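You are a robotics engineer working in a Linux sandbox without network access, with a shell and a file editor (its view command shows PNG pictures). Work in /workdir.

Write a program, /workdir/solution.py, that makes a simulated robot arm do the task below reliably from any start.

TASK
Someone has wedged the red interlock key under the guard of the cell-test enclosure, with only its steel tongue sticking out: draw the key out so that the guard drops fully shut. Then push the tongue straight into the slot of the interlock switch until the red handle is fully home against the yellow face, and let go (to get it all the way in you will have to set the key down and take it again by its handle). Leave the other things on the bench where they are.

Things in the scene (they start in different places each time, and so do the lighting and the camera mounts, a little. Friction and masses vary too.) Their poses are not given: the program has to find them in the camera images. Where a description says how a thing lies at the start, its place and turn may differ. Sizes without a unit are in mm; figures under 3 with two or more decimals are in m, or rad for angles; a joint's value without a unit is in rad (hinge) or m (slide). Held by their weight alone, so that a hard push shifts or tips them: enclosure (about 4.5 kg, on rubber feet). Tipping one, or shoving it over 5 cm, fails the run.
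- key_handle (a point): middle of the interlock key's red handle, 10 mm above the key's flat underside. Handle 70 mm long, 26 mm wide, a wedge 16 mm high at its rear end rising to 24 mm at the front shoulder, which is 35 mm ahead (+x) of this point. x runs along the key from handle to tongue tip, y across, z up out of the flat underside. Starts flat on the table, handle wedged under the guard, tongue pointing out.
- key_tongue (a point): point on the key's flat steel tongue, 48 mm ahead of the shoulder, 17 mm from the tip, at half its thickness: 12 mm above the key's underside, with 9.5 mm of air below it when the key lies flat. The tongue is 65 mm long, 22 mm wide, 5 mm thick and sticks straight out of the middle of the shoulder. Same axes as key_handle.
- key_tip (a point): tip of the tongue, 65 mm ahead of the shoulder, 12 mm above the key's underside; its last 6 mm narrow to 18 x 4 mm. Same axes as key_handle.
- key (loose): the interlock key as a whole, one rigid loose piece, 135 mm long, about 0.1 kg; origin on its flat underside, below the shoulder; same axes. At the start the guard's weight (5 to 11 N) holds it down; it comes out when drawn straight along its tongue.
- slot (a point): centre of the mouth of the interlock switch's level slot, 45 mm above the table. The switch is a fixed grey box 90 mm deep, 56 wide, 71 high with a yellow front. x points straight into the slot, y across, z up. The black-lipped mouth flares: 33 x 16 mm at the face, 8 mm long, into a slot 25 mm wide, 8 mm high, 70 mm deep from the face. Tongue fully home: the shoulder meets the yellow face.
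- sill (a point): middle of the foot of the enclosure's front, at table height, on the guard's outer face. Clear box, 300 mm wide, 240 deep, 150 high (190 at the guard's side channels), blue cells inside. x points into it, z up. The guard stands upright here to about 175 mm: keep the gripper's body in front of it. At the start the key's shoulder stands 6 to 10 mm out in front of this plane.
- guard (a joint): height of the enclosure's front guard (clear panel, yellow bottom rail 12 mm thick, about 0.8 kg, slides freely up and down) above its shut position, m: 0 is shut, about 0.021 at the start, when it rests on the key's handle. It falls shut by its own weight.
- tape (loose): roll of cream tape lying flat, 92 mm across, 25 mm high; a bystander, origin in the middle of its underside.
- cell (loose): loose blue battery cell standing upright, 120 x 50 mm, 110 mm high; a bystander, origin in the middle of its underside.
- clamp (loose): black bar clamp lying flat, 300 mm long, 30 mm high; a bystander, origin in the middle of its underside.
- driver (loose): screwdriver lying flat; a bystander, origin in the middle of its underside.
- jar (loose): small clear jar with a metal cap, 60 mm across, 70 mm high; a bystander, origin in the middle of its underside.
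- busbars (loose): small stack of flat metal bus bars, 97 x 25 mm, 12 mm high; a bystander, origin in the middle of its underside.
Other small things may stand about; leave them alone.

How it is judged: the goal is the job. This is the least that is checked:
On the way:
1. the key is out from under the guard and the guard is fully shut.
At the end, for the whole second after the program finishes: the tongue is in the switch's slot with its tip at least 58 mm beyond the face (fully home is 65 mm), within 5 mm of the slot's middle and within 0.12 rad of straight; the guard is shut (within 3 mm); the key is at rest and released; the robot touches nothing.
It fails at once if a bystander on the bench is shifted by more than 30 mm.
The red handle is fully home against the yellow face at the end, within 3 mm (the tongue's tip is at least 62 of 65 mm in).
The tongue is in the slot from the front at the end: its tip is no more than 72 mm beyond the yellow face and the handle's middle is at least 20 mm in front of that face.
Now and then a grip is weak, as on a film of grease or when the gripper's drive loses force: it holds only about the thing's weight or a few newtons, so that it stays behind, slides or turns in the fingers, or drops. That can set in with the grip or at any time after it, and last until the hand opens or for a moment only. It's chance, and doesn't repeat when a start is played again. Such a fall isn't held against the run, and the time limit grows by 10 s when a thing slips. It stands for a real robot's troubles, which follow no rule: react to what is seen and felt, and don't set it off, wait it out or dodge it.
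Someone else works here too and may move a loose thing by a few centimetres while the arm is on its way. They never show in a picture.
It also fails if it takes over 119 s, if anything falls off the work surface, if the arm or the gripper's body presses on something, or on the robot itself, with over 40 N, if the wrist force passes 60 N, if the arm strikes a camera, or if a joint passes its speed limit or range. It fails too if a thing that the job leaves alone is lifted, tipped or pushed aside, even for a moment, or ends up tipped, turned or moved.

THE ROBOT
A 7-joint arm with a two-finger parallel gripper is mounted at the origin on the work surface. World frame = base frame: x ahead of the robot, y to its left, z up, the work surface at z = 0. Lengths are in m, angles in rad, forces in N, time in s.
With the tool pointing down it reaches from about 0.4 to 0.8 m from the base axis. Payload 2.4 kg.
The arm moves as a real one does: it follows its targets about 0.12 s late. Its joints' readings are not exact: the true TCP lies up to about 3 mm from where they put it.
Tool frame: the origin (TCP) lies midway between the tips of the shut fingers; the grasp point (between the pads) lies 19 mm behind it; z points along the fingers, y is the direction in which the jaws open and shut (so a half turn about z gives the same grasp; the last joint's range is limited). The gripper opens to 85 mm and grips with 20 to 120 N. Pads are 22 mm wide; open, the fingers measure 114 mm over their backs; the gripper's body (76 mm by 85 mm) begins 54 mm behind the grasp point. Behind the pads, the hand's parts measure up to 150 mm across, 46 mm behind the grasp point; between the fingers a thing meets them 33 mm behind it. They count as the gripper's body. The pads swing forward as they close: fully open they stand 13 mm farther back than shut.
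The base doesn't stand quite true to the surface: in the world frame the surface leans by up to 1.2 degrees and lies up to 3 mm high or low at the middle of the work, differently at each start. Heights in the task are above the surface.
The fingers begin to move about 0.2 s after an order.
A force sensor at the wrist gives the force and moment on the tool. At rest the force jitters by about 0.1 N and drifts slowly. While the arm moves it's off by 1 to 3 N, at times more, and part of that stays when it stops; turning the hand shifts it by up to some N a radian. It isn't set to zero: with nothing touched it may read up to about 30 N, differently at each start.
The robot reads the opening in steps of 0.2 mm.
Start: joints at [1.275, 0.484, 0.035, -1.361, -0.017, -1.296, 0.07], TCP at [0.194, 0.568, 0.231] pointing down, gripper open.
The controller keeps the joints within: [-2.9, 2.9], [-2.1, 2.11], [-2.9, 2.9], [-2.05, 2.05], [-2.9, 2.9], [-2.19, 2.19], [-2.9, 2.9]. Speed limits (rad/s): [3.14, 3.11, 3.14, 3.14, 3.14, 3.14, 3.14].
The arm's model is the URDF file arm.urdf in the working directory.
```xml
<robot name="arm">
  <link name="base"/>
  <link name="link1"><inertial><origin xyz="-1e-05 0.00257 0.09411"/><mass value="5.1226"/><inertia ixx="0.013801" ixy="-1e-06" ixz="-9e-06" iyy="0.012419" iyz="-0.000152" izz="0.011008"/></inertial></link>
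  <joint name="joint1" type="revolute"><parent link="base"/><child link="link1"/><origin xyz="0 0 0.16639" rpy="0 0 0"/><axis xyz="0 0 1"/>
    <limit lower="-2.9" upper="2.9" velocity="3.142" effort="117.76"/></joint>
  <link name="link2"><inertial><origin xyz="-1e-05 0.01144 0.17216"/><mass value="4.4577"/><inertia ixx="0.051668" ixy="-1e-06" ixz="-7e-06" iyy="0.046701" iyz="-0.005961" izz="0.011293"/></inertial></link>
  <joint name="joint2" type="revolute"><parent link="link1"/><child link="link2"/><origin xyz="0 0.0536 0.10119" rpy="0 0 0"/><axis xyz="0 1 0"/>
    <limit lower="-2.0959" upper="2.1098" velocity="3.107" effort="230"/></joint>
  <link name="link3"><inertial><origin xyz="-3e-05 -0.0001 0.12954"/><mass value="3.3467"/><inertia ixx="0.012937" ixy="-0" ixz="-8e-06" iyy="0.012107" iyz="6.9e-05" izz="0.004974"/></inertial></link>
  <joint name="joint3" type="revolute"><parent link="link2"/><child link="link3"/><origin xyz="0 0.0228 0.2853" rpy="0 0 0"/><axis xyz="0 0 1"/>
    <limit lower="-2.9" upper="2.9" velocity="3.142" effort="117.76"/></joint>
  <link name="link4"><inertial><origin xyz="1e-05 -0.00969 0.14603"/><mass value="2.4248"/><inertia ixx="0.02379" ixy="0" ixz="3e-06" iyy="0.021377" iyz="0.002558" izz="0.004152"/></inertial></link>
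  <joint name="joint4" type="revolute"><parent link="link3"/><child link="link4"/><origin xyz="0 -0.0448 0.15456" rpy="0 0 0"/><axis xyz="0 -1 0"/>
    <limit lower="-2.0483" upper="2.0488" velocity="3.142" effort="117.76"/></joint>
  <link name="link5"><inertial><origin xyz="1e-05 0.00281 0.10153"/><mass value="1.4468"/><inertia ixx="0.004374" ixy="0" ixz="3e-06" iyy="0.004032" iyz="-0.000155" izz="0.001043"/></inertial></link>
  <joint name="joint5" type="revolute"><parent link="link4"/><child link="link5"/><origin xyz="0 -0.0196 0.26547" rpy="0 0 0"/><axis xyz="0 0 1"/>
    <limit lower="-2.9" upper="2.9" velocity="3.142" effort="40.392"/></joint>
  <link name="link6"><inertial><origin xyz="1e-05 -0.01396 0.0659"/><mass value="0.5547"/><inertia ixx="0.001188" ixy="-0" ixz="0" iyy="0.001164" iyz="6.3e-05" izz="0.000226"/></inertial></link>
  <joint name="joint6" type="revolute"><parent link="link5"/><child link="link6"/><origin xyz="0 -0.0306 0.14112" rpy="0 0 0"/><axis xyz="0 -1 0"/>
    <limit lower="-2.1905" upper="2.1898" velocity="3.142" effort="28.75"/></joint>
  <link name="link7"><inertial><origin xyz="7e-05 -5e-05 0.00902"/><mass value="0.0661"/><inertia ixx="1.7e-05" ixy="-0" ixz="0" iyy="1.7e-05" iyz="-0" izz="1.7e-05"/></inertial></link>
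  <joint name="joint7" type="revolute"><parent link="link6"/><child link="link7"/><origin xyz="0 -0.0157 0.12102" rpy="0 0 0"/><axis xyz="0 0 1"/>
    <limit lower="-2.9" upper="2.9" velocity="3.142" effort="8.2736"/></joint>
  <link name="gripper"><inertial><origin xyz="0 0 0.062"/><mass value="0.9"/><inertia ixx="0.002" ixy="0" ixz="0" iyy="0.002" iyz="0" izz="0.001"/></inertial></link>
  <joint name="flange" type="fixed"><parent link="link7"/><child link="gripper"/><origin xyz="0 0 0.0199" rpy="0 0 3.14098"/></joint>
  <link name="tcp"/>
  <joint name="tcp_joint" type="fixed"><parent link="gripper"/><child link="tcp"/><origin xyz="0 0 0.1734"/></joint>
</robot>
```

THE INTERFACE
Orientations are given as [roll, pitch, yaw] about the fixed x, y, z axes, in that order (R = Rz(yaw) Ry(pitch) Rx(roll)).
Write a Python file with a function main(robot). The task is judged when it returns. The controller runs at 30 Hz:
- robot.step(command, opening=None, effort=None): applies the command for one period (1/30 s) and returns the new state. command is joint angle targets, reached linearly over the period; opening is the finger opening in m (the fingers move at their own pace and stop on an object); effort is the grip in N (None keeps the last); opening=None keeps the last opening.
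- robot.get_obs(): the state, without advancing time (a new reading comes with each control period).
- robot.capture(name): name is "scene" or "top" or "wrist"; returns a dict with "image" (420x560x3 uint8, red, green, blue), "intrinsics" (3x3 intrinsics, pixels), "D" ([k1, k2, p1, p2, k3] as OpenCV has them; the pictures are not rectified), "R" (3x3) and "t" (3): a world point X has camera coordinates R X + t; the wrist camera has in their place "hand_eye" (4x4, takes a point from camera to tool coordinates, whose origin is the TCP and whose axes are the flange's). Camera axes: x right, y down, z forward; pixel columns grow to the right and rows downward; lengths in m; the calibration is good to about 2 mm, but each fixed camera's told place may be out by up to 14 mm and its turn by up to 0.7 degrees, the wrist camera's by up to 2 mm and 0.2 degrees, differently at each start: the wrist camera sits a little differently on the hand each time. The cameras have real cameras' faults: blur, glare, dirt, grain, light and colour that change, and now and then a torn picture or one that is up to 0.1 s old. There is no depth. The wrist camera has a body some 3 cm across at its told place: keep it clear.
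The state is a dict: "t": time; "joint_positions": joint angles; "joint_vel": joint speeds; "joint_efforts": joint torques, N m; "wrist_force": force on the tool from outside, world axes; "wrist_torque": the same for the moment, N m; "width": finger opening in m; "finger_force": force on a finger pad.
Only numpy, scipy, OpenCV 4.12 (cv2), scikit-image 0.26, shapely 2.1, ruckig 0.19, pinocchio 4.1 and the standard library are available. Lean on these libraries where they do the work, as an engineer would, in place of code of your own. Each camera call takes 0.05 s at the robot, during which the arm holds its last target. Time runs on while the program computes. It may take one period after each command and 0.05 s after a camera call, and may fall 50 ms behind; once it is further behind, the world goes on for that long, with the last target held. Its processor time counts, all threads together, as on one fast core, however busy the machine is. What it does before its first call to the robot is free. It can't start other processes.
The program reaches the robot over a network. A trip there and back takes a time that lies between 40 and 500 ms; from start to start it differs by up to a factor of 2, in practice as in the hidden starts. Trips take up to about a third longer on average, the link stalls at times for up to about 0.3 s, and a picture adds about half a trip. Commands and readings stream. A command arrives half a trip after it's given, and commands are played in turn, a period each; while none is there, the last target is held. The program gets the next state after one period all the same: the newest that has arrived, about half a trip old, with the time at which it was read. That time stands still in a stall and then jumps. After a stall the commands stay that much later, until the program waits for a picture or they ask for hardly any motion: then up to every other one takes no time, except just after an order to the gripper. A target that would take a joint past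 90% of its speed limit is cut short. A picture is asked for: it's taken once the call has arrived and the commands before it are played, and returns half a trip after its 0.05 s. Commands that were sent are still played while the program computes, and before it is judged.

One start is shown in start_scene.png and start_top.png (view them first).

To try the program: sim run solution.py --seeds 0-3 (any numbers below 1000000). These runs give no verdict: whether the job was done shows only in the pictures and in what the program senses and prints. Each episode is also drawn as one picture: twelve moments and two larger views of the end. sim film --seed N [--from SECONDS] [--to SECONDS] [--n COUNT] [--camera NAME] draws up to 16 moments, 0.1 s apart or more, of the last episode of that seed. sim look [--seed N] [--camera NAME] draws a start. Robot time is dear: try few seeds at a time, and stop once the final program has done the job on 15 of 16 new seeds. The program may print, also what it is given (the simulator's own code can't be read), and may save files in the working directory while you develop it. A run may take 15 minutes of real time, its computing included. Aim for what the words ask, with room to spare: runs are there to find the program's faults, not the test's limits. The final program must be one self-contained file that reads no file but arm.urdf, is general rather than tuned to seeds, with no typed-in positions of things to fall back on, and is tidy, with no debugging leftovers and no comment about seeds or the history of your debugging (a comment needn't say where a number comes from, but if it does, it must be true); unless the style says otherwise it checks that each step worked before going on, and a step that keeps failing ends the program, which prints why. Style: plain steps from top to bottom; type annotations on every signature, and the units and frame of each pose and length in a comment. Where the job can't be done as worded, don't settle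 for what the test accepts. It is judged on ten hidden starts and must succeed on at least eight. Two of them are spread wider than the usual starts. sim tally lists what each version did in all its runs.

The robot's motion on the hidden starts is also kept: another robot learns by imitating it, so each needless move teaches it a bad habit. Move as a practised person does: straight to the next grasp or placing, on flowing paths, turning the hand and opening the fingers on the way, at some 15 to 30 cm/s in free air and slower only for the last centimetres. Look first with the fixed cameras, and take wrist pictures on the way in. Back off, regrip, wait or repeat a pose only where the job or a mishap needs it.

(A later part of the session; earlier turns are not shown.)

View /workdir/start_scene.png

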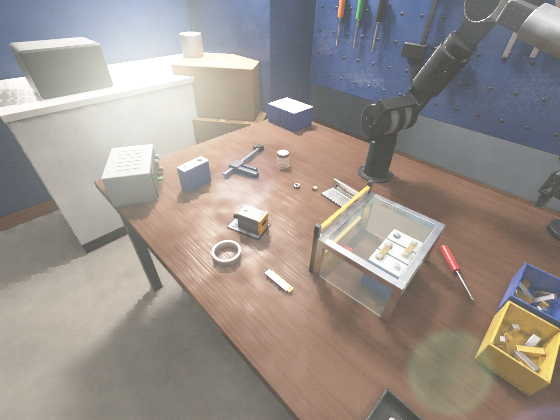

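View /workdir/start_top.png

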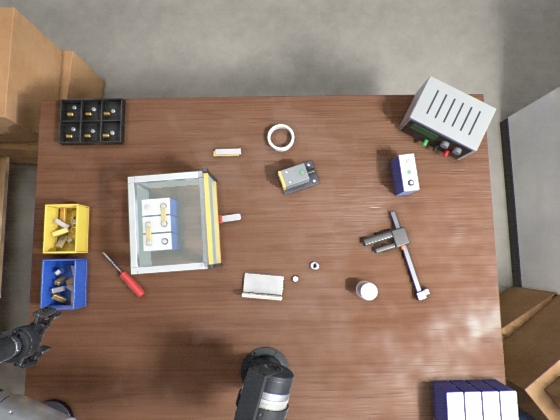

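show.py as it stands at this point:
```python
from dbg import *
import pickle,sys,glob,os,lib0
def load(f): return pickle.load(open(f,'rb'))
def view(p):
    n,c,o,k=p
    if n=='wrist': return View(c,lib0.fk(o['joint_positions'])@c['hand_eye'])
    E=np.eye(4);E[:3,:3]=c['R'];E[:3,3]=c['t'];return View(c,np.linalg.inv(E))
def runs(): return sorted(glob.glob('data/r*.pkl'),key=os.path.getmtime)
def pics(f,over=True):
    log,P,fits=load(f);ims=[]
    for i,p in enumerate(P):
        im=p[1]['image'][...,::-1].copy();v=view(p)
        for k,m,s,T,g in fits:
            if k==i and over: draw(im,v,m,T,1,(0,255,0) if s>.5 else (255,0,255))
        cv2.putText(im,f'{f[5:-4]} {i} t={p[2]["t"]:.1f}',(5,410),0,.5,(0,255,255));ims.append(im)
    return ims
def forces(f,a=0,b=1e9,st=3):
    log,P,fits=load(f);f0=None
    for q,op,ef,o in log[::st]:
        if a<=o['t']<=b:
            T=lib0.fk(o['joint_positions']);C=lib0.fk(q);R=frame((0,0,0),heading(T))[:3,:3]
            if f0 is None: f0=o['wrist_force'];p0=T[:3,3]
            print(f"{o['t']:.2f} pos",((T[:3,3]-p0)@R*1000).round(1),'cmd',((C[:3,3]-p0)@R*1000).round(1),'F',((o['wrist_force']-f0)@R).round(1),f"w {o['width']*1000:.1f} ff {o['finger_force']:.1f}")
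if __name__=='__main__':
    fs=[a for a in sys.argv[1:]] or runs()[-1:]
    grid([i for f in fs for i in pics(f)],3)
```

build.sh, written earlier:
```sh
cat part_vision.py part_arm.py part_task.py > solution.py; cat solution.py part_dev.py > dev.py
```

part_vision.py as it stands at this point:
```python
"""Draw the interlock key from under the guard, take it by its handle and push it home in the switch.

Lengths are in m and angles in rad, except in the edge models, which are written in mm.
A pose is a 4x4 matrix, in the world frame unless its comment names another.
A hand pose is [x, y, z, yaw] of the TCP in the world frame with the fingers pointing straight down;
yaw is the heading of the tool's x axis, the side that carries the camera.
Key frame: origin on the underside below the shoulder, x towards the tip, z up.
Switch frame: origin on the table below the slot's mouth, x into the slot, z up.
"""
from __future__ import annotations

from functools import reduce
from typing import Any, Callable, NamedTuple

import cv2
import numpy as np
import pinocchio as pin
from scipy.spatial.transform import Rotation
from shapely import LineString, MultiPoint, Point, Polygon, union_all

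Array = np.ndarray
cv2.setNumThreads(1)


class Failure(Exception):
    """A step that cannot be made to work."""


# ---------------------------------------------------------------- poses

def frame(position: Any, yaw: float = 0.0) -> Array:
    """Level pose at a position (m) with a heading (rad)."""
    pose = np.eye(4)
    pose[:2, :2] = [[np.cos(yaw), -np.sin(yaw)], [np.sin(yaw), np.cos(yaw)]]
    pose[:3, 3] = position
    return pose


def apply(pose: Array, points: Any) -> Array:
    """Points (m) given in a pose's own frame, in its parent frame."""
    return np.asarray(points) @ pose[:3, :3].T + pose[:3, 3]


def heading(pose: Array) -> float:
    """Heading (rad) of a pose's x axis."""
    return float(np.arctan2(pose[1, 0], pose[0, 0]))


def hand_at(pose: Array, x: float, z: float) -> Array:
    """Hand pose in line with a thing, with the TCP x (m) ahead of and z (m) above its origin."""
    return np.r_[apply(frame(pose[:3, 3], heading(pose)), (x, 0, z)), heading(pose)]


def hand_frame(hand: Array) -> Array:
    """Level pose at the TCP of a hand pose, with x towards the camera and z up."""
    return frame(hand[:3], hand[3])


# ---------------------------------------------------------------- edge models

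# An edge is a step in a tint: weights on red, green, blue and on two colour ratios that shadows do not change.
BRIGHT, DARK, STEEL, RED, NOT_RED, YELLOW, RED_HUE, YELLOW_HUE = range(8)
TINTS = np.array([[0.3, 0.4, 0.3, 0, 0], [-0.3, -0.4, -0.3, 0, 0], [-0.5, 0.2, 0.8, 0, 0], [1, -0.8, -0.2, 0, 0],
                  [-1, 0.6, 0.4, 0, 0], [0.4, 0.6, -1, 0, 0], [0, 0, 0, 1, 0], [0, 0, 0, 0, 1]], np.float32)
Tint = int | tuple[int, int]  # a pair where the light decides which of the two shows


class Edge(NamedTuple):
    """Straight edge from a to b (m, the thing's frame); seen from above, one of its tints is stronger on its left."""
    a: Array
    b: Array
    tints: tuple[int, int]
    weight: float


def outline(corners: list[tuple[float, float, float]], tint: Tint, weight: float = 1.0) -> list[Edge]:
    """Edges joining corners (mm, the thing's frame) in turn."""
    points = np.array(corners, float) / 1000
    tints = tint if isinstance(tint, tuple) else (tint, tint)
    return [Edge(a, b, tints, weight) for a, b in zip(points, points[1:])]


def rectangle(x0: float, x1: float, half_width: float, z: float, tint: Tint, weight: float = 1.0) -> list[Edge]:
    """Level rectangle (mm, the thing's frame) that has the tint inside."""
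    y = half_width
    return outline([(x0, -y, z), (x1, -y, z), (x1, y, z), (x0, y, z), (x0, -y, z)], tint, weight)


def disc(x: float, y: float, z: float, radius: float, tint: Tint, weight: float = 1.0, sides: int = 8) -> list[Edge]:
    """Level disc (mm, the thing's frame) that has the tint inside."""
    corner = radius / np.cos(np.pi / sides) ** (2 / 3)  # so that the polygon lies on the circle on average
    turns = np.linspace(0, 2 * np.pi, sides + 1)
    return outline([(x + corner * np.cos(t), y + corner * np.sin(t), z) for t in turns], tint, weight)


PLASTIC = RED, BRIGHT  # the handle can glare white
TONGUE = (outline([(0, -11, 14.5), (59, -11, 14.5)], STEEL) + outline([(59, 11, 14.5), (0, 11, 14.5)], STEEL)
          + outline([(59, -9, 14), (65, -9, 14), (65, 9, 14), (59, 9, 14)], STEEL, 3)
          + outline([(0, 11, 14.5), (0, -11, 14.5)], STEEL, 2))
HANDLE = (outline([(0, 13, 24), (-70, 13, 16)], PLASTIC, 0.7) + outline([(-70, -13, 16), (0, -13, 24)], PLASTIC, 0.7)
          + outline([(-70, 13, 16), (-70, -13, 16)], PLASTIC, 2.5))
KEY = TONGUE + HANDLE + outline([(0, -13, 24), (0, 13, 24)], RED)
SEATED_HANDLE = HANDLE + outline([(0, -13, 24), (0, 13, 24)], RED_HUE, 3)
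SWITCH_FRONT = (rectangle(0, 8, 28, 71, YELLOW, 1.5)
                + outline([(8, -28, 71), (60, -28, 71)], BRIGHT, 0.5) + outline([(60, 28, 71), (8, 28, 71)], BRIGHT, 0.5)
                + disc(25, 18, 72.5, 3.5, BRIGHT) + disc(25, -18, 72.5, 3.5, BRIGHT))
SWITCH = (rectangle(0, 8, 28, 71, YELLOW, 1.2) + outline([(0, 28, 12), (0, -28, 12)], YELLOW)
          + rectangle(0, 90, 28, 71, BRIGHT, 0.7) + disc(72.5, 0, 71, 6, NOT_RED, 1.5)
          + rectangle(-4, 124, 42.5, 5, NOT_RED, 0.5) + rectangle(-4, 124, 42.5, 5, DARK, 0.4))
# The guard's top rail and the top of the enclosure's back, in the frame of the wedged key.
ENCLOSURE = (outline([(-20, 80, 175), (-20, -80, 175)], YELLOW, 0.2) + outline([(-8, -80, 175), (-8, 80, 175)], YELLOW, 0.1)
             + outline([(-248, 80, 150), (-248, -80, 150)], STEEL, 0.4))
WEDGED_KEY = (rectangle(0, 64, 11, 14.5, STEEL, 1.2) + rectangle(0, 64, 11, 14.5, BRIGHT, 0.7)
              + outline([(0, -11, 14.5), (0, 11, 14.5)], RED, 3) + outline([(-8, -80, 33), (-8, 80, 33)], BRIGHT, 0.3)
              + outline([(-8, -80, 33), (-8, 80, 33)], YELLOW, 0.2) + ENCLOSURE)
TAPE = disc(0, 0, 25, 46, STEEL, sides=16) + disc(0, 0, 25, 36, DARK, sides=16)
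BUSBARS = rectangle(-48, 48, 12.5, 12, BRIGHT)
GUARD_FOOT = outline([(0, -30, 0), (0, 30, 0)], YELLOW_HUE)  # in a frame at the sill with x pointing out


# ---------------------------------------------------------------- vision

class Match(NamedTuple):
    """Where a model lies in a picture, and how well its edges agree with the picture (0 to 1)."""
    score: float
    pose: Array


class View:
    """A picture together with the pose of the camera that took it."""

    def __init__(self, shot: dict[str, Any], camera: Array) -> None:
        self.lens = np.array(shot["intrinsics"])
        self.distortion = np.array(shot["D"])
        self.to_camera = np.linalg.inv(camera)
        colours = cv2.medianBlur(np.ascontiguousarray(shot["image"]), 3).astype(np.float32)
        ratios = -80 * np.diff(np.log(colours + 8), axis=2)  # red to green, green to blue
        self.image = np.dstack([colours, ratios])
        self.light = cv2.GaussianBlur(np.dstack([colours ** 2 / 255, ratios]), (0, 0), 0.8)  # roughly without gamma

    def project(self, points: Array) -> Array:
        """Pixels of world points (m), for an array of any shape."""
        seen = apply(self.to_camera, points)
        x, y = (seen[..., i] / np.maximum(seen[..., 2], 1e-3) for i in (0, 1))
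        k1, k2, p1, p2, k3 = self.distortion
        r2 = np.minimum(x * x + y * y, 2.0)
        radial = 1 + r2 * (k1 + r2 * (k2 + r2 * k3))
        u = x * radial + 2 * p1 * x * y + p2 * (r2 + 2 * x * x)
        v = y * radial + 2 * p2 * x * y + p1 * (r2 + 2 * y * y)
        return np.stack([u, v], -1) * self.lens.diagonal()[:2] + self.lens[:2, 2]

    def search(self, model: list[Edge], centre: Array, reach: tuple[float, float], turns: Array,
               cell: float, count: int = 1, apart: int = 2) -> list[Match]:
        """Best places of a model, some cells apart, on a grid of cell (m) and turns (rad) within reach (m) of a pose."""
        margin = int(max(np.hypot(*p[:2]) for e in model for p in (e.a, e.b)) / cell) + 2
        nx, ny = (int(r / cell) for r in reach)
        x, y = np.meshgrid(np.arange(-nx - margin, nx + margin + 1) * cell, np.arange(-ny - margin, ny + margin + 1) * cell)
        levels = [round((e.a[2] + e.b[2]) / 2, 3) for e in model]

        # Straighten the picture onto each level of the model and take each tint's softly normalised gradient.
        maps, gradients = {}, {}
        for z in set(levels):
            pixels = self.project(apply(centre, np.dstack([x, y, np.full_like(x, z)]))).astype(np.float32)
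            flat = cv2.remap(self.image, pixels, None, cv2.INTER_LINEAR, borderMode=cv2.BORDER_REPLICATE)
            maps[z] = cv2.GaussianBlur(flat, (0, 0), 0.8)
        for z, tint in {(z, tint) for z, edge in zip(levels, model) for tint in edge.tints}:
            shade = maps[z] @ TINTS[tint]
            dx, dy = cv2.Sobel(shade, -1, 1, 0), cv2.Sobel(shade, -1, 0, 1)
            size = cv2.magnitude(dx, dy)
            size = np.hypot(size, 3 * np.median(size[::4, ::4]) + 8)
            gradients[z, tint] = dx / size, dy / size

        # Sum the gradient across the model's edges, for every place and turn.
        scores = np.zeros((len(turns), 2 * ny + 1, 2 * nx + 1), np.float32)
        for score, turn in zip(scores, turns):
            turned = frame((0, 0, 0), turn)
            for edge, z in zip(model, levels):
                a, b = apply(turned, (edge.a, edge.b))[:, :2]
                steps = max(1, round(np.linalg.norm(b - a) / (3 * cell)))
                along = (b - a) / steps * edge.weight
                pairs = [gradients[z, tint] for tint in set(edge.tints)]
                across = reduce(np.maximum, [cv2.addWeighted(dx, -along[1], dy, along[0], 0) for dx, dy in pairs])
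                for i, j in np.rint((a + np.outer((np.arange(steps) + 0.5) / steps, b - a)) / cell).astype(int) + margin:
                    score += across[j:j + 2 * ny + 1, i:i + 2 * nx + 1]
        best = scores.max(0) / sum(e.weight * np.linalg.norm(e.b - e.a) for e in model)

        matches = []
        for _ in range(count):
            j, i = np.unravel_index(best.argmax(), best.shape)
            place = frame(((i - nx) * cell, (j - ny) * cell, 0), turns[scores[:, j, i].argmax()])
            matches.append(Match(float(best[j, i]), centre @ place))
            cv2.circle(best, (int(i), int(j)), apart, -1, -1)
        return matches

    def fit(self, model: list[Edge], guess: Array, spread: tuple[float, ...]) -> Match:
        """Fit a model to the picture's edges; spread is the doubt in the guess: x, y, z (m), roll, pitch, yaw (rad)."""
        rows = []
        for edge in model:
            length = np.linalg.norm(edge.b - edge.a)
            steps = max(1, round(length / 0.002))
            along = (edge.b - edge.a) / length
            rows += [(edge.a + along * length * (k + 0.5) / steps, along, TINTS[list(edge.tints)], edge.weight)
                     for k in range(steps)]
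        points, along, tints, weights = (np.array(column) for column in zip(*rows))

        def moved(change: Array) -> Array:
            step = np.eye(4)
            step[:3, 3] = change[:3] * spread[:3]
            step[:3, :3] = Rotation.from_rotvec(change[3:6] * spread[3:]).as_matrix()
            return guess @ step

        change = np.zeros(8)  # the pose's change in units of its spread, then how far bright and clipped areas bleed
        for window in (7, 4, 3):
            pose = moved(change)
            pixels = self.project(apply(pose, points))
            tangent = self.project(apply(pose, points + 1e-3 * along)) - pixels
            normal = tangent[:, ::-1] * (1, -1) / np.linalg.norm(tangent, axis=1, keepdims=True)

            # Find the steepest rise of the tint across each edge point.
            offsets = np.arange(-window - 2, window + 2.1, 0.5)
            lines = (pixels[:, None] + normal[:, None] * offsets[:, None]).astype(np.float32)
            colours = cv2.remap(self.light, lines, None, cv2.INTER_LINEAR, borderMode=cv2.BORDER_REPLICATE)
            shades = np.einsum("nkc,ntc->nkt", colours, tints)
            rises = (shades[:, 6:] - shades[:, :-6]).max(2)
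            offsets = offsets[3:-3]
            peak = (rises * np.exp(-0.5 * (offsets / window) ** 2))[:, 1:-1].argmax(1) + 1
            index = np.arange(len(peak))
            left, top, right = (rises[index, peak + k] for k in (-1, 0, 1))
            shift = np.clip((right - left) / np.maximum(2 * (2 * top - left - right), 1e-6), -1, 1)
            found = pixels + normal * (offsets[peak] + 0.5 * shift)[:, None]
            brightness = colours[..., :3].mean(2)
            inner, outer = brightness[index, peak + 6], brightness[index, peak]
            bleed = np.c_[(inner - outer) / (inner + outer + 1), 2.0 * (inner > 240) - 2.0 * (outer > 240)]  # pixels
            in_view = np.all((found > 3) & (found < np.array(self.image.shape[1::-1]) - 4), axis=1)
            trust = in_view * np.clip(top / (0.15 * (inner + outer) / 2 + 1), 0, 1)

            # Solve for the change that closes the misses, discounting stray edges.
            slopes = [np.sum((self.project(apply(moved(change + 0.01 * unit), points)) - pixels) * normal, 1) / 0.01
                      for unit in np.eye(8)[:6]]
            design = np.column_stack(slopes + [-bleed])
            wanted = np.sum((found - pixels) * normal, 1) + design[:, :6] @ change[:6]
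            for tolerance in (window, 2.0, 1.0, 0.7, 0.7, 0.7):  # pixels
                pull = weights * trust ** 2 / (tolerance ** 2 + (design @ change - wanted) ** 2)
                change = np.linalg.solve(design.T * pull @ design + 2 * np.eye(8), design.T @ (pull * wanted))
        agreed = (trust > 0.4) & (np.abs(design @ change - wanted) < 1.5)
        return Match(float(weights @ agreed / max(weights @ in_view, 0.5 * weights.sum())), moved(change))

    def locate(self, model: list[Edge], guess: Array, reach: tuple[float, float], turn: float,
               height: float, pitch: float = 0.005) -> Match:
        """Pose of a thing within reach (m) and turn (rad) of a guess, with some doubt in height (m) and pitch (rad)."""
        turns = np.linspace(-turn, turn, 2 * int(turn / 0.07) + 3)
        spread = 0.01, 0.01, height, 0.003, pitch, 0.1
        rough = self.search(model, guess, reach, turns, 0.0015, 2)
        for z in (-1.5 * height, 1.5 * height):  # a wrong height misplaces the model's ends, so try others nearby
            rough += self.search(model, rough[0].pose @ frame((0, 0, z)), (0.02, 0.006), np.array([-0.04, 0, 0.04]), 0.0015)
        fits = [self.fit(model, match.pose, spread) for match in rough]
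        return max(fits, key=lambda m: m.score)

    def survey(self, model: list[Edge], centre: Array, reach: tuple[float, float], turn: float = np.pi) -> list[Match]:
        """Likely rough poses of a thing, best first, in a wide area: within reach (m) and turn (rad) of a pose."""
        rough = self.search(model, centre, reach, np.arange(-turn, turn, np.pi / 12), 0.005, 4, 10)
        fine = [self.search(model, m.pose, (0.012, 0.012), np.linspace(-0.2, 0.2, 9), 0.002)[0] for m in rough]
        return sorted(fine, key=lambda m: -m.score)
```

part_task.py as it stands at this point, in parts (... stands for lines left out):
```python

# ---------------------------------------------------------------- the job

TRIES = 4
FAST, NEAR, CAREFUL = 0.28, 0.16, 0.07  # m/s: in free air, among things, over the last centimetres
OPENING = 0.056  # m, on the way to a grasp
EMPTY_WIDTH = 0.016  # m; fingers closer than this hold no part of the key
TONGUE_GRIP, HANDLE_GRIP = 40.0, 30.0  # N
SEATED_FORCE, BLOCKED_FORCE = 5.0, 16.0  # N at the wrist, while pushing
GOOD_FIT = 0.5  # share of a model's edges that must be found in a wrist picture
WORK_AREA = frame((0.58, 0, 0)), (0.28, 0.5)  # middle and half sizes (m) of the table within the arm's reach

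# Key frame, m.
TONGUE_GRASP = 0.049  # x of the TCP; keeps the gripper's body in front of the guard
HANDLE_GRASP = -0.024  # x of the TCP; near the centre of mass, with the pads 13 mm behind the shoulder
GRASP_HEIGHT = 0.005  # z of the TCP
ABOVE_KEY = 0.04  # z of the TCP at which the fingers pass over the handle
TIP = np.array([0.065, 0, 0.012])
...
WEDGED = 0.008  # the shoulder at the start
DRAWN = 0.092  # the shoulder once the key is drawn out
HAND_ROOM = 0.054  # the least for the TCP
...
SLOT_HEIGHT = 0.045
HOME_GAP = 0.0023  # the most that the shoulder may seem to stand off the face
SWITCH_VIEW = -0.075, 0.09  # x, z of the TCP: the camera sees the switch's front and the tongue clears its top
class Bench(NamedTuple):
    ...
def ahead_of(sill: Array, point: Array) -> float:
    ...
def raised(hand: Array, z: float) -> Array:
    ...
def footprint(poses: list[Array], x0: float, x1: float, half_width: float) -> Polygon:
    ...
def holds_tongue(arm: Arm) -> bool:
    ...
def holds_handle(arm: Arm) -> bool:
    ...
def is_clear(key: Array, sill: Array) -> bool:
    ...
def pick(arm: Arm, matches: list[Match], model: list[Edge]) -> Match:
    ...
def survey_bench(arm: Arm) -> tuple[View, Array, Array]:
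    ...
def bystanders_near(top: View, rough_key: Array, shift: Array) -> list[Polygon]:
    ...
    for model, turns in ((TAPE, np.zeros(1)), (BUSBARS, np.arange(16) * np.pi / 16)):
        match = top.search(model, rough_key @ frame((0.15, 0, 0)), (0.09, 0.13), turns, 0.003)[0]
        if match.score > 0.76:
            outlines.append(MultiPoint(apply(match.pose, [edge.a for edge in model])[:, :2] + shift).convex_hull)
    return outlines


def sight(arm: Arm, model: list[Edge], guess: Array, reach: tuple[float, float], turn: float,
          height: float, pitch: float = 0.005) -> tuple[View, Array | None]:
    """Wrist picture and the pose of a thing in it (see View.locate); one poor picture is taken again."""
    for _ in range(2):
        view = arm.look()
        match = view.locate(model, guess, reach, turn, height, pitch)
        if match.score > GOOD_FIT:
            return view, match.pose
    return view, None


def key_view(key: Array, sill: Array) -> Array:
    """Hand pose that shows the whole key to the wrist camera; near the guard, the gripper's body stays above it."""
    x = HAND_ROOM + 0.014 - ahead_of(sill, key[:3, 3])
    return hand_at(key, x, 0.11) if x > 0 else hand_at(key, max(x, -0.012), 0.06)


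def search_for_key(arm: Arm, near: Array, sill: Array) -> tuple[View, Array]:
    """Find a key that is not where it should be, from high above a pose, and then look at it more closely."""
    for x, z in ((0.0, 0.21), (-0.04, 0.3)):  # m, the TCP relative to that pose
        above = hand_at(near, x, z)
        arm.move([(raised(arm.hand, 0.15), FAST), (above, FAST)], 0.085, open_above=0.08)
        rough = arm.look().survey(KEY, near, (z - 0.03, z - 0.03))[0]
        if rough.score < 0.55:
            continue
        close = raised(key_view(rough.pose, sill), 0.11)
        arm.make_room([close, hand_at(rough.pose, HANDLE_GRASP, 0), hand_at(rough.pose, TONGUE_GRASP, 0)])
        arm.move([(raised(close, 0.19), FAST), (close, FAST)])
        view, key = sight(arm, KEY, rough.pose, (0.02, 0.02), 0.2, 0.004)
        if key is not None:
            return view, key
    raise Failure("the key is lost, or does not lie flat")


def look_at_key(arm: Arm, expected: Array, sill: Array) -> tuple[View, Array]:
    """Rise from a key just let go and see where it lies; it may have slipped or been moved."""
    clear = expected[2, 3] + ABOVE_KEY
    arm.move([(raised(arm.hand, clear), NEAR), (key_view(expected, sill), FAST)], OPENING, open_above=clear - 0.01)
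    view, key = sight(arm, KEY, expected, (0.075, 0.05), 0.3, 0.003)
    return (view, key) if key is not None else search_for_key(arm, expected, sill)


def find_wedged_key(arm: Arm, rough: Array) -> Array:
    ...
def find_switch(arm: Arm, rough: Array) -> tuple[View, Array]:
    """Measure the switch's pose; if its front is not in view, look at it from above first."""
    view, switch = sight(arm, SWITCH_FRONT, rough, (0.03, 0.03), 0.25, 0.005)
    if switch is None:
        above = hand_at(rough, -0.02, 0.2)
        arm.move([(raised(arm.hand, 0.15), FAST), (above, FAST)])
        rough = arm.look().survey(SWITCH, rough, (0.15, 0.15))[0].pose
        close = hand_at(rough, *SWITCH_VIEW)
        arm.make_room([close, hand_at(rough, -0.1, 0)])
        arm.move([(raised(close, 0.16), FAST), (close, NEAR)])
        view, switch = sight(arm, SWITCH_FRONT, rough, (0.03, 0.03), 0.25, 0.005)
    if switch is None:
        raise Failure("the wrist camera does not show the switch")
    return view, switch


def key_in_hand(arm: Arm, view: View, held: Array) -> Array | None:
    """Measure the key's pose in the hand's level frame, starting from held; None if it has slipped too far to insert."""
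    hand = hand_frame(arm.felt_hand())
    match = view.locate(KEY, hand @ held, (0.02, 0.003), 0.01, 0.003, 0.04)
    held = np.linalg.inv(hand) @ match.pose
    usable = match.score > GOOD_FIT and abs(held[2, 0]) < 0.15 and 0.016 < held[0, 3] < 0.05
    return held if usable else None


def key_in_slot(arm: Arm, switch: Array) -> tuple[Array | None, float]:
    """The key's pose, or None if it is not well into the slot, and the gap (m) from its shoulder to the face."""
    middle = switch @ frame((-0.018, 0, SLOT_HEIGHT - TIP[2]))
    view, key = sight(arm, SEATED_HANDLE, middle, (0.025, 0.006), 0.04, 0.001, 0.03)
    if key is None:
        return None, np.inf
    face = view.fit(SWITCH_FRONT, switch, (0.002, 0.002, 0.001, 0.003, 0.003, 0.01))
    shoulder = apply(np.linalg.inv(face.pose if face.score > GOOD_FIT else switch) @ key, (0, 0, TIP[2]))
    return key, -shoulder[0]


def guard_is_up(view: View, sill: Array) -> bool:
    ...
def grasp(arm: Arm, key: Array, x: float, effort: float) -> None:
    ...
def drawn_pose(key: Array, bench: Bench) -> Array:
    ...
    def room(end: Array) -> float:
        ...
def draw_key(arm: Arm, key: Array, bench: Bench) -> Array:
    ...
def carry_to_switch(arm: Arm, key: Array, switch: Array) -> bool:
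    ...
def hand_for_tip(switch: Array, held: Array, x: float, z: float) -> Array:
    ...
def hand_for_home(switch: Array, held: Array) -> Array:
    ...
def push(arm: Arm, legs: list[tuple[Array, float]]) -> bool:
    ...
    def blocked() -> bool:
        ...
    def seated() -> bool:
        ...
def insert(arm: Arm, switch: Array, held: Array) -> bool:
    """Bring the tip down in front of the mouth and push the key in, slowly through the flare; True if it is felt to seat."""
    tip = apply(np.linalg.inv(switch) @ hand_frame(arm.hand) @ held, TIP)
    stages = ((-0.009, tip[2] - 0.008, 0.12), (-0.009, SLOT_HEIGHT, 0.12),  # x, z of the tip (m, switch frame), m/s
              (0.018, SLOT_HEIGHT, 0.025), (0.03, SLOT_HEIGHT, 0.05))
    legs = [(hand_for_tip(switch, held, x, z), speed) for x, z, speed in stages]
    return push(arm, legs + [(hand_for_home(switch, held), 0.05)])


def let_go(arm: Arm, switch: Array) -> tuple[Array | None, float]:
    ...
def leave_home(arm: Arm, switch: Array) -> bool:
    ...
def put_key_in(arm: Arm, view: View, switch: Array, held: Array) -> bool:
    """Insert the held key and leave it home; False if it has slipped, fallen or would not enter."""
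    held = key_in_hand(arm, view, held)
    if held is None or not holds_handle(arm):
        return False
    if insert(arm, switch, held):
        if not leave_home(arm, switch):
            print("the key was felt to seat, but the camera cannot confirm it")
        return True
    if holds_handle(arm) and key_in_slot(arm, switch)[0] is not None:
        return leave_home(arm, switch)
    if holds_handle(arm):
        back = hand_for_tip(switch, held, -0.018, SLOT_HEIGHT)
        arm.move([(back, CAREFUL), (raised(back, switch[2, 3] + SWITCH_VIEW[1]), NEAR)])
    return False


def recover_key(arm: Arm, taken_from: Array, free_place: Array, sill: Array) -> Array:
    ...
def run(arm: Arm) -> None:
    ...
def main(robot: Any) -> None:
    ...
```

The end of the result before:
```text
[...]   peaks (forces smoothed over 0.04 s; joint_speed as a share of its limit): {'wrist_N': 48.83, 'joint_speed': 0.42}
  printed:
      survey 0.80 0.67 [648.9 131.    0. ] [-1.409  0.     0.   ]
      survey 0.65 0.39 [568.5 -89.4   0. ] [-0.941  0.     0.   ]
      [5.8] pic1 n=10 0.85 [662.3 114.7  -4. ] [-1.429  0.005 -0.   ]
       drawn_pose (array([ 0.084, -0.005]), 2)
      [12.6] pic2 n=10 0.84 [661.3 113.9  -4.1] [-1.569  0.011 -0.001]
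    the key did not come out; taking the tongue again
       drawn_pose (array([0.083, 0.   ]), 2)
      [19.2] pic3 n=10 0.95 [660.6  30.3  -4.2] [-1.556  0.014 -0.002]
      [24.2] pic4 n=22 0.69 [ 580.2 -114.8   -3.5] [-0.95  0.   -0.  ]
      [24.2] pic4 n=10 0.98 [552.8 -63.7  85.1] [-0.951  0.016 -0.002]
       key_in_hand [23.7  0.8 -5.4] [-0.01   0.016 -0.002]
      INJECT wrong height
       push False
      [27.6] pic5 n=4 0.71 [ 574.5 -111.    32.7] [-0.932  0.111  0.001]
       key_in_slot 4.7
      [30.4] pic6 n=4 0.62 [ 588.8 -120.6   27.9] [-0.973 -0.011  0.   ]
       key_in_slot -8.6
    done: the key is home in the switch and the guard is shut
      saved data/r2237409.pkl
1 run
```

```bash
cd /workdir; python -c "
from show import *
f='data/r2237409.pkl';forces(f,24.5,29,2)
grid(pics(f)[4:7]+pics(f,0)[4:7],3)"; sim film --seed 1 --from 25 --to 31 --n 12 --camera wrist
```

View /workdir/m.png

```text
24.50 pos [0. 0. 0.] cmd [-10.8  -4.6  -6.5] F [0. 0. 0.] w 25.4 ff 30.1
24.57 pos [-0. -0. -0.] cmd [-14.5  -6.2 -11.9] F [ 0.  -0.1  0.1] w 25.4 ff 30.1
24.63 pos [ 0. -0. -0.] cmd [-16.   -6.9 -18.8] F [0.  0.  0.1] w 25.4 ff 30.1
24.69 pos [-0. -0. -0.] cmd [-16.2  -7.  -26.4] F [ 0. -0.  0.] w 25.4 ff 30.1
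24.75 pos [-0. -0. -0.] cmd [-15.9  -7.  -32.8] F [-0.  0.  0.] w 25.4 ff 30.1
24.82 pos [ 0.  -0.1 -0. ] cmd [-15.   -7.  -36.6] F [-0.  -0.   0.1] w 25.4 ff 30.1
24.88 pos [-0.  -0.1 -0. ] cmd [-13.6  -7.  -38. ] F [ 0.1 -0.1  0.1] w 25.4 ff 30.1
24.92 pos [ 0.  -0.1 -0. ] cmd [-12.   -7.  -38.1] F [-0.  -0.   0.1] w 25.4 ff 30.1
24.98 pos [-0.  -0.  -0.1] cmd [-10.3  -7.  -38.1] F [0.1 0.  0.1] w 25.4 ff 30.1
25.05 pos [-0.3 -0.3 -0.5] cmd [ -8.6  -7.  -38.1] F [ 0.4 -0.   0.4] w 25.4 ff 30.1
25.12 pos [-1.9 -1.  -2. ] cmd [ -7.   -7.1 -38.1] F [0.9 0.6 0.7] w 25.4 ff 30.1
25.21 pos [-7.1 -3.4 -5.3] cmd [ -5.3  -7.1 -38.1] F [0.2 0.2 0.8] w 25.4 ff 30.1
25.27 pos [-11.7  -5.3  -9.1] cmd [ -3.6  -7.1 -38.1] F [-0.1  0.3  0.6] w 25.4 ff 30.1
25.34 pos [-14.8  -6.3 -13.8] cmd [ -2.   -7.1 -38.1] F [-0.4 -0.3  0.4] w 25.4 ff 30.1
25.44 pos [-16.1  -6.4 -23.3] cmd [ -0.3  -7.1 -38.1] F [ 0.  -0.2  0.3] w 25.4 ff 30.1
25.51 pos [-16.2  -6.5 -30.3] cmd [  1.3  -7.1 -38.1] F [ 0.   0.2 -1. ] w 25.4 ff 30.1
25.57 pos [-16.2  -6.6 -35.4] cmd [  3.   -7.2 -38.1] F [-0.3  0.1 -0.3] w 25.4 ff 30.1
25.63 pos [-15.6  -7.1 -38. ] cmd [  4.7  -7.2 -38.1] F [ 0.4  0.  -0.4] w 25.4 ff 30.1
25.70 pos [-14.5  -7.7 -39.1] cmd [  6.3  -7.2 -38.1] F [ 0.1  0.4 -0.4] w 25.4 ff 30.1
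25.77 pos [-12.3  -7.3 -38.9] cmd [  8.   -7.2 -38.1] F [-0.2  0.2 -0.2] w 25.4 ff 30.1
25.82 pos [-10.1  -6.7 -38.3] cmd [  9.9  -7.2 -38.1] F [-0.1  0.3  0.3] w 25.4 ff 30.1
25.89 pos [ -7.9  -6.4 -38. ] cmd [ 12.4  -7.2 -38.1] F [-0.2  0.2 -0.2] w 25.4 ff 30.1
25.96 pos [ -7.2  -6.8 -38.1] cmd [ 15.3  -7.3 -38.1] F [-6.2  1.3  1. ] w 25.4 ff 30.1
26.02 pos [ -7.1  -7.2 -38.5] cmd [ 18.6  -7.3 -38.1] F [-11.3   1.1   1.4] w 25.4 ff 30.2
26.02 pos [ -7.1  -7.2 -38.5] cmd [ 22.   -7.3 -38.2] F [-11.3   1.1   1.4] w 25.4 ff 30.2
26.02 pos [ -7.1  -7.2 -38.5] cmd [ 25.3  -7.4 -38.2] F [-11.3   1.1   1.4] w 25.4 ff 30.2
26.07 pos [ -7.1  -7.5 -38.8] cmd [ 28.6  -7.4 -38.3] F [-14.    1.3   2.1] w 25.4 ff 30.2
26.13 pos [ -7.1  -7.8 -39.2] cmd [ 28.   -7.4 -38.4] F [-18.5   0.6   2.6] w 25.4 ff 30.3
26.20 pos [ -7.1  -7.8 -39.5] cmd [ 11.6  -7.6 -38.7] F [-22.5   0.5   3.5] w 25.4 ff 30.4
26.43 pos [ -6.7  -8.1 -40.7] cmd [ -4.8  -7.7 -39. ] F [-34.8  -1.3   4.8] w 25.4 ff 30.4
26.48 pos [ -6.5  -8.3 -41. ] cmd [ -7.2  -7.7 -39. ] F [-36.3  -1.3   5.3] w 25.4 ff 30.4
26.54 pos [ -5.8  -8.3 -41.2] cmd [ -7.2  -7.7 -39. ] F [-39.   -1.1   4.7] w 25.4 ff 30.5
26.61 pos [ -4.7  -8.4 -41.5] cmd [ -7.2  -7.7 -39. ] F [-39.1  -1.    4.5] w 25.4 ff 30.6
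26.68 pos [ -3.2  -8.4 -41.7] cmd [ -7.2  -7.7 -39. ] F [-41.3  -1.5   4.9] w 25.4 ff 30.9
27.68 pos [ -6.4  -8.1 -39.1] cmd [ -7.1  -7.7 -39. ] F [ 0.1 -0.1  0.1] w 25.4 ff 32.7
27.75 pos [ -6.6  -8.  -39.2] cmd [ -7.1  -7.7 -39. ] F [-0.1 -0.   0.1] w 25.4 ff 32.7
27.81 pos [ -6.8  -8.  -39.2] cmd [ -7.1  -7.7 -39. ] F [-0.1 -0.   0.2] w 25.4 ff 32.7
27.85 pos [ -6.9  -8.  -39.3] cmd [ -7.1  -7.7 -39. ] F [-0.1  0.1  0.1] w 25.4 ff 32.7
27.92 pos [ -6.9  -7.9 -39.3] cmd [ -7.1  -7.7 -39. ] F [-0.  0. -0.] w 25.4 ff 32.7
27.98 pos [ -7.   -7.9 -39.3] cmd [ -7.1  -7.7 -39. ] F [ 0.   0.1 -0. ] w 25.4 ff 32.7
28.03 pos [ -7.   -7.9 -39.2] cmd [ -7.1  -7.7 -39. ] F [0.  0.2 0. ] w 25.4 ff 32.7
28.04 pos [ -7.1  -7.9 -39.2] cmd [ -7.1  -7.7 -39. ] F [ 0.   0.2 -0. ] w 25.4 ff 32.7
28.11 pos [ -7.1  -7.8 -39.1] cmd [ -7.1  -7.7 -39. ] F [0.1 0.2 0.1] w 25.4 ff 32.7
28.18 pos [ -7.1  -7.8 -39.1] cmd [ -7.1  -7.7 -39. ] F [ 0.2  0.2 -0. ] w 25.4 ff 32.7
28.24 pos [ -7.1  -7.8 -39.1] cmd [ -7.1  -7.7 -39. ] F [ 0.1  0.2 -0.1] w 25.4 ff 32.7
28.36 pos [ -7.1  -7.8 -39. ] cmd [ -7.1  -7.7 -39. ] F [ 0.2  0.3 -0.1] w 25.4 ff 32.7
28.43 pos [ -7.1  -7.8 -39. ] cmd [ -7.1  -7.7 -39. ] F [0.2 0.  0.9] w 32.4 ff 0.0
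28.52 pos [ -7.   -7.7 -38.9] cmd [ -7.1  -7.7 -38.8] F [0.2 0.2 1. ] w 37.4 ff 0.0
28.59 pos [ -7.   -7.7 -38.9] cmd [ -7.1  -7.7 -37.7] F [0.2 0.2 1. ] w 37.4 ff 0.0
28.66 pos [ -7.   -7.7 -38.9] cmd [ -6.8  -7.7 -34.5] F [0.3 0.2 0.9] w 37.4 ff 0.0
28.70 pos [ -7.   -7.8 -38.9] cmd [ -5.5  -7.5 -28.8] F [0.3 0.2 0.9] w 37.4 ff 0.0
28.73 pos [ -7.   -7.7 -38.9] cmd [ -3.1  -7.2 -21.4] F [0.2 0.1 0.9] w 37.4 ff 0.0
28.79 pos [ -7.   -7.7 -38.9] cmd [  0.2  -6.8 -14. ] F [0.2 0.2 1. ] w 37.4 ff 0.0
28.86 pos [ -7.   -7.8 -38.9] cmd [ 3.2 -6.5 -8.4] F [0.2 0.2 1. ] w 37.4 ff 0.0
28.93 pos [ -7.   -7.8 -38.9] cmd [ 5.3 -6.2 -5.2] F [0.2 0.2 1. ] w 37.4 ff 0.0
28.99 pos [ -7.   -7.8 -38.9] cmd [ 6.2 -6.1 -3.9] F [0.2 0.2 0.9] w 37.4 ff 0.0
picture: /workdir/pics/part_0_1.png
```

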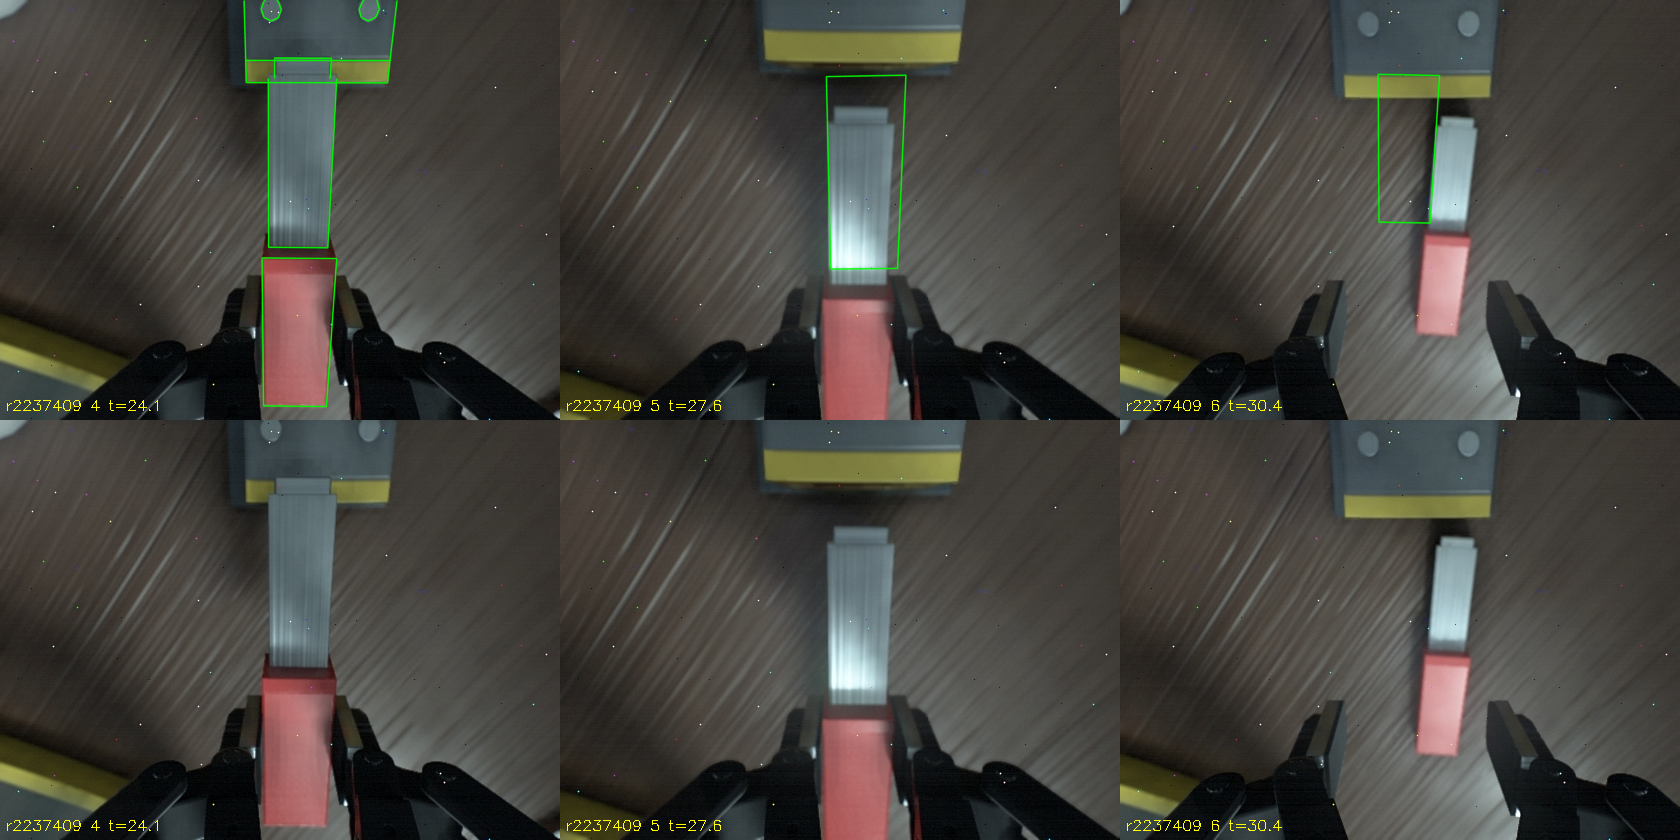

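```bash
cd /workdir; python - <<'E'
s=open('part_vision.py').read()
a=s.index('        agreed = (trust');b=s.index('    def locate(')
s=s[:a]+'''
        # Score the rise where the model now lies against the picture's grain; chance edges cancel out.
        there = np.clip(np.rint((design @ change - wanted) / 0.5).astype(int) + peak, 0, rises.shape[1] - 1)
        rise = rises[index, there]
        agreement = rise / np.hypot(rise, 0.1 * (inner + outer) / 2 + 2)
        return Match(float((weights * in_view) @ agreement / max(weights @ in_view, 0.5 * weights.sum())), moved(change))

'''+s[b:]
open('part_vision.py','w').write(s)
E
sh build.sh; cat > t11.py <<'E'
from show import *
R={}
def add(k,v,tag): R.setdefault(k,[]).append((round(v,2),tag))
for f in runs()[2:]:
    log,P,fits=load(f);seen=set()
    for k,m,s,T,g in fits:
        if P[k][0]!='wrist' or (k,len(m)) in seen or len(m) not in (4,10,22): continue
        seen.add((k,len(m)));tag=f'{f[8:-4]}:{k}';H=lib0.fk(P[k][2]['joint_positions'])
        if H[2,3]>.15: continue
        v=view(P[k]);L=frame(T[:3,3],heading(T))
        if len(m)==4:
            sw=[S for kk,m,s,S,g in fits if len(m)==22][-1]
            add('seat',v.locate(SEATED_HANDLE,sw@frame((-.018,0,.033)),(.025,.006),.04,.001,.03).score,tag)
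            add('seat_false',v.locate(SEATED_HANDLE,sw@frame((-.018,.04,.033)),(.025,.006),.04,.001,.03).score,tag)
        elif len(m)==22 and k not in [kk for kk,m,*_ in fits if len(m)==4]:
            add('sw',v.locate(SWITCH_FRONT,L,(.03,.03),.25,.005).score,tag);add('sw_false',v.locate(SWITCH_FRONT,L@frame((-.02,.07,0)),(.03,.03),.25,.005).score,tag)
        elif len(m)==10 and T[2,3]>.05: add('hand',v.locate(KEY,frame(H[:3,3],heading(H))@frame((.024,0,-.005)),(.02,.003),.01,.003,.04).score,tag)
        elif len(m)==10 and s>.3:
            add('key',v.locate(KEY,L,(.045,.045),.25,.004).score,tag);add('key_false',v.locate(KEY,L@frame((.02,-.08,0)),(.045,.045),.25,.004).score,tag)
for k,v in R.items():
    v.sort(reverse='false' in k);print(k,len(v),'median',v[len(v)//2][0],v[:7])
E
python t11.py
```

```text
key 62 median 0.88 [(0.4, '23431:4'), (0.43, '23431:3'), (0.62, '27645:1'), (0.65, '29978:2'), (0.68, '23431:2'), (0.68, '35763:2'), (0.71, '23495:1')]
key_false 62 median 0.26 [(0.57, '33216:5'), (0.49, '33216:2'), (0.49, '33173:5'), (0.48, '23566:2'), (0.47, '35766:1'), (0.47, '29978:1'), (0.45, '29978:5')]
sw 25 median 0.68 [(0.62, '19564:3'), (0.62, '29978:7'), (0.64, '23495:5'), (0.65, '22316:3'), (0.65, '35766:3'), (0.65, '37409:4'), (0.66, '27645:3')]
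sw_false 25 median 0.22 [(0.36, '35763:4'), (0.35, '23431:8'), (0.33, '33216:3'), (0.33, '33173:6'), (0.32, '28471:3'), (0.31, '31809:6'), (0.29, '33216:6')]
hand 25 median 0.95 [(0.39, '31809:3'), (0.85, '19564:3'), (0.87, '23495:5'), (0.89, '23566:5'), (0.89, '28041:5'), (0.89, '28471:3'), (0.91, '22890:3')]
seat 28 median 0.97 [(0.53, '37409:6'), (0.67, '37409:5'), (0.78, '23431:9'), (0.82, '28471:4'), (0.86, '35763:5'), (0.9, '23431:10'), (0.9, '27645:4')]
seat_false 28 median 0.27 [(0.45, '37409:5'), (0.43, '23495:6'), (0.42, '27645:4'), (0.42, '23495:7'), (0.41, '35766:4'), (0.36, '23566:6'), (0.35, '28041:6')]
```

```bash
cd /workdir; python - <<'E'
s=open('part_task.py').read()
s=s.replace("GOOD_FIT = 0.5  # share of a model's edges that must be found in a wrist picture","KEY_FIT, SWITCH_FIT, SEATED_FIT = 0.55, 0.45, 0.72  # the least scores that count as seen in a wrist picture")
s=s.replace("40.0, 30.0  # N","40.0, 24.0  # N; the light grip lets a blocked key slide before the wrist is overloaded")
a=s.index('def sight(');b=s.index('def key_view')
s=s[:a]+'''def sight(arm: Arm, model: list[Edge], least: float, guess: Array, reach: tuple[float, float], turn: float,
          height: float, pitch: float = 0.005) -> tuple[View, Array | None]:
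    """Wrist picture and a thing's pose in it (see View.locate); a picture that scores under least is taken again."""
    for _ in range(2):
        view = arm.look()
        match = view.locate(model, guess, reach, turn, height, pitch)
        if match.score > least:
            return view, match.pose
    return view, None


'''+s[b:]
s=s.replace("sight(arm, KEY,","sight(arm, KEY, KEY_FIT,").replace("sight(arm, SWITCH_FRONT,","sight(arm, SWITCH_FRONT, SWITCH_FIT,").replace("sight(arm, SEATED_HANDLE,","sight(arm, SEATED_HANDLE, SEATED_FIT,")
s=s.replace("match.score > GOOD_FIT","match.score > KEY_FIT").replace("face.score > GOOD_FIT","face.score > SWITCH_FIT")
s=s.replace("    return key, -shoulder[0]","    in_line = shoulder[0] < 0.003 and abs(shoulder[1]) < 0.005\n    return (key, -shoulder[0]) if in_line else (None, np.inf)")
s=s.replace("(0.018, SLOT_HEIGHT, 0.025)","(0.022, SLOT_HEIGHT, 0.025)")
s=s.replace('''    if holds_handle(arm) and key_in_slot(arm, switch)[0] is not None:
''','''    short = np.linalg.norm(arm.hand[:3] - hand_for_home(switch, held)[:3])  # m
    if holds_handle(arm) and short < 0.04 and key_in_slot(arm, switch)[0] is not None:
''')
open('part_task.py','w').write(s)
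E
sh build.sh; (cat dev.py; echo "DZ,DX=-.016,.010"; cat part_inj3.py) > inj3.py;  (cat dev.py; echo "DZ,DX=.016,.010"; cat part_inj3.py) > inj4.py; sim run inj3.py --seeds 1| grep -v drawn,;  sim run inj4.py --seeds 108| grep -v drawn,
```

```text
seed 1: ran (46.82 s, 0.56 s of it while the program computed)
  peaks (forces smoothed over 0.04 s; joint_speed as a share of its limit): {'wrist_N': 37.89, 'joint_speed': 0.34}
  printed:
      survey 0.80 0.67 [648.9 131.    0. ] [-1.409  0.     0.   ]
      survey 0.65 0.39 [568.5 -89.4   0. ] [-0.941  0.     0.   ]
      [5.2] pic1 n=10 0.88 [662.6 114.5  -3.8] [-1.429  0.006 -0.   ]
       drawn_pose (array([ 0.084, -0.005]), 2)
      [11.9] pic2 n=10 0.98 [669.1  30.3  -4.1] [-1.421  0.014 -0.001]
      [16.8] pic3 n=22 0.64 [ 580.2 -115.    -2.9] [-0.954  0.    -0.   ]
      [16.8] pic3 n=10 0.96 [552.6 -63.6  84.7] [-0.95   0.017 -0.002]
       key_in_hand [23.2  0.9 -5.5] [-0.009  0.017 -0.002]
      INJECT wrong height
       push False
    the key has slipped in the fingers or does not enter; setting it down to take it again
      [25.3] pic4 n=10 0.97 [669.3  37.7  -4.6] [-1.437  0.019 -0.002]
      [30.1] pic5 n=22 0.66 [ 580.5 -115.    -2.8] [-0.952 -0.001 -0.   ]
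      [30.1] pic5 n=10 0.94 [552.2 -74.1  82.8] [-0.966  0.015 -0.003]
       key_in_hand [24.9  0.8 -4.9] [-0.011  0.015 -0.003]
      INJECT short push
       push False
      [35.5] pic6 n=4 0.97 [ 575.7 -108.7   28.4] [-0.954  0.021 -0.002]
       key_in_slot 8.1
      [38.6] pic7 n=4 0.99 [ 577.3 -110.8   30.5] [-0.957 -0.063  0.   ]
       key_in_slot 6.5
    the handle is 6.5 mm short of the face; pushing it on
       push True
      [45.2] pic8 n=4 0.99 [ 581.3 -113.3   30.4] [-0.955 -0.067  0.   ]
       key_in_slot 2.2
    done: the key is home in the switch and the guard is shut
      saved data/r2239533.pkl
1 run
seed 108: ran (55.58 s, 0.7 s of it while the program computed)
  peaks (forces smoothed over 0.04 s; joint_speed as a share of its limit): {'wrist_N': 44.2, 'joint_speed': 0.37}
  printed:
      survey 0.79 0.64 [650.  80.   0.] [-1.621  0.     0.   ]
      survey 0.69 0.28 [ 561.4 -308.6    0. ] [-0.891  0.     0.   ]
      [5.5] pic1 n=10 0.90 [648.3  87.4   2.6] [-1.552  0.01   0.   ]
       drawn_pose (array([ 0.084, -0.   ]), 1)
      [12.2] pic2 n=10 0.98 [648.7   3.1   1.9] [-1.549  0.018  0.001]
      [17.4] pic3 n=22 0.68 [ 559.4 -302.4   -2.9] [-0.867  0.     0.   ]
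      [17.5] pic3 n=10 0.97 [ 527.6 -260.6   84.9] [-0.896  0.026  0.002]
       key_in_hand [23.1  0.1 -6.1] [-0.006  0.026  0.002]
      INJECT wrong height
       push False
    the key has slipped in the fingers or does not enter; setting it down to take it again
      [26.9] pic4 n=10 0.97 [648.7  21.9   1.5] [-1.543  0.016  0.002]
       drawn_pose (array([ 0.02, -0.  ]), 1)
      [33.0] pic5 n=10 0.98 [648.7   1.1   1.3] [-1.547  0.024  0.002]
      [38.2] pic6 n=22 0.67 [ 559.2 -302.4   -3.2] [-0.865  0.     0.   ]
      [38.2] pic6 n=10 0.97 [ 526.4 -263.4   82.5] [-0.873  0.026  0.003]
       key_in_hand [23.5  0.1 -5.5] [-0.006  0.026  0.003]
      INJECT short push
       push False
      [43.7] pic7 n=4 0.96 [ 553.5 -296.1   28.3] [-0.866  0.01   0.002]
       key_in_slot 8.6
      [46.6] pic8 n=4 0.97 [ 555.2 -298.9   29.2] [-0.863 -0.062  0.001]
       key_in_slot 6.2
    the handle is 6.2 mm short of the face; pushing it on
       push False
      [54.0] pic9 n=4 0.98 [ 558.8 -303.1   30.5] [-0.862 -0.075  0.   ]
       key_in_slot 0.8
    done: the key is home in the switch and the guard is shut
      saved data/r2240885.pkl
1 run
```

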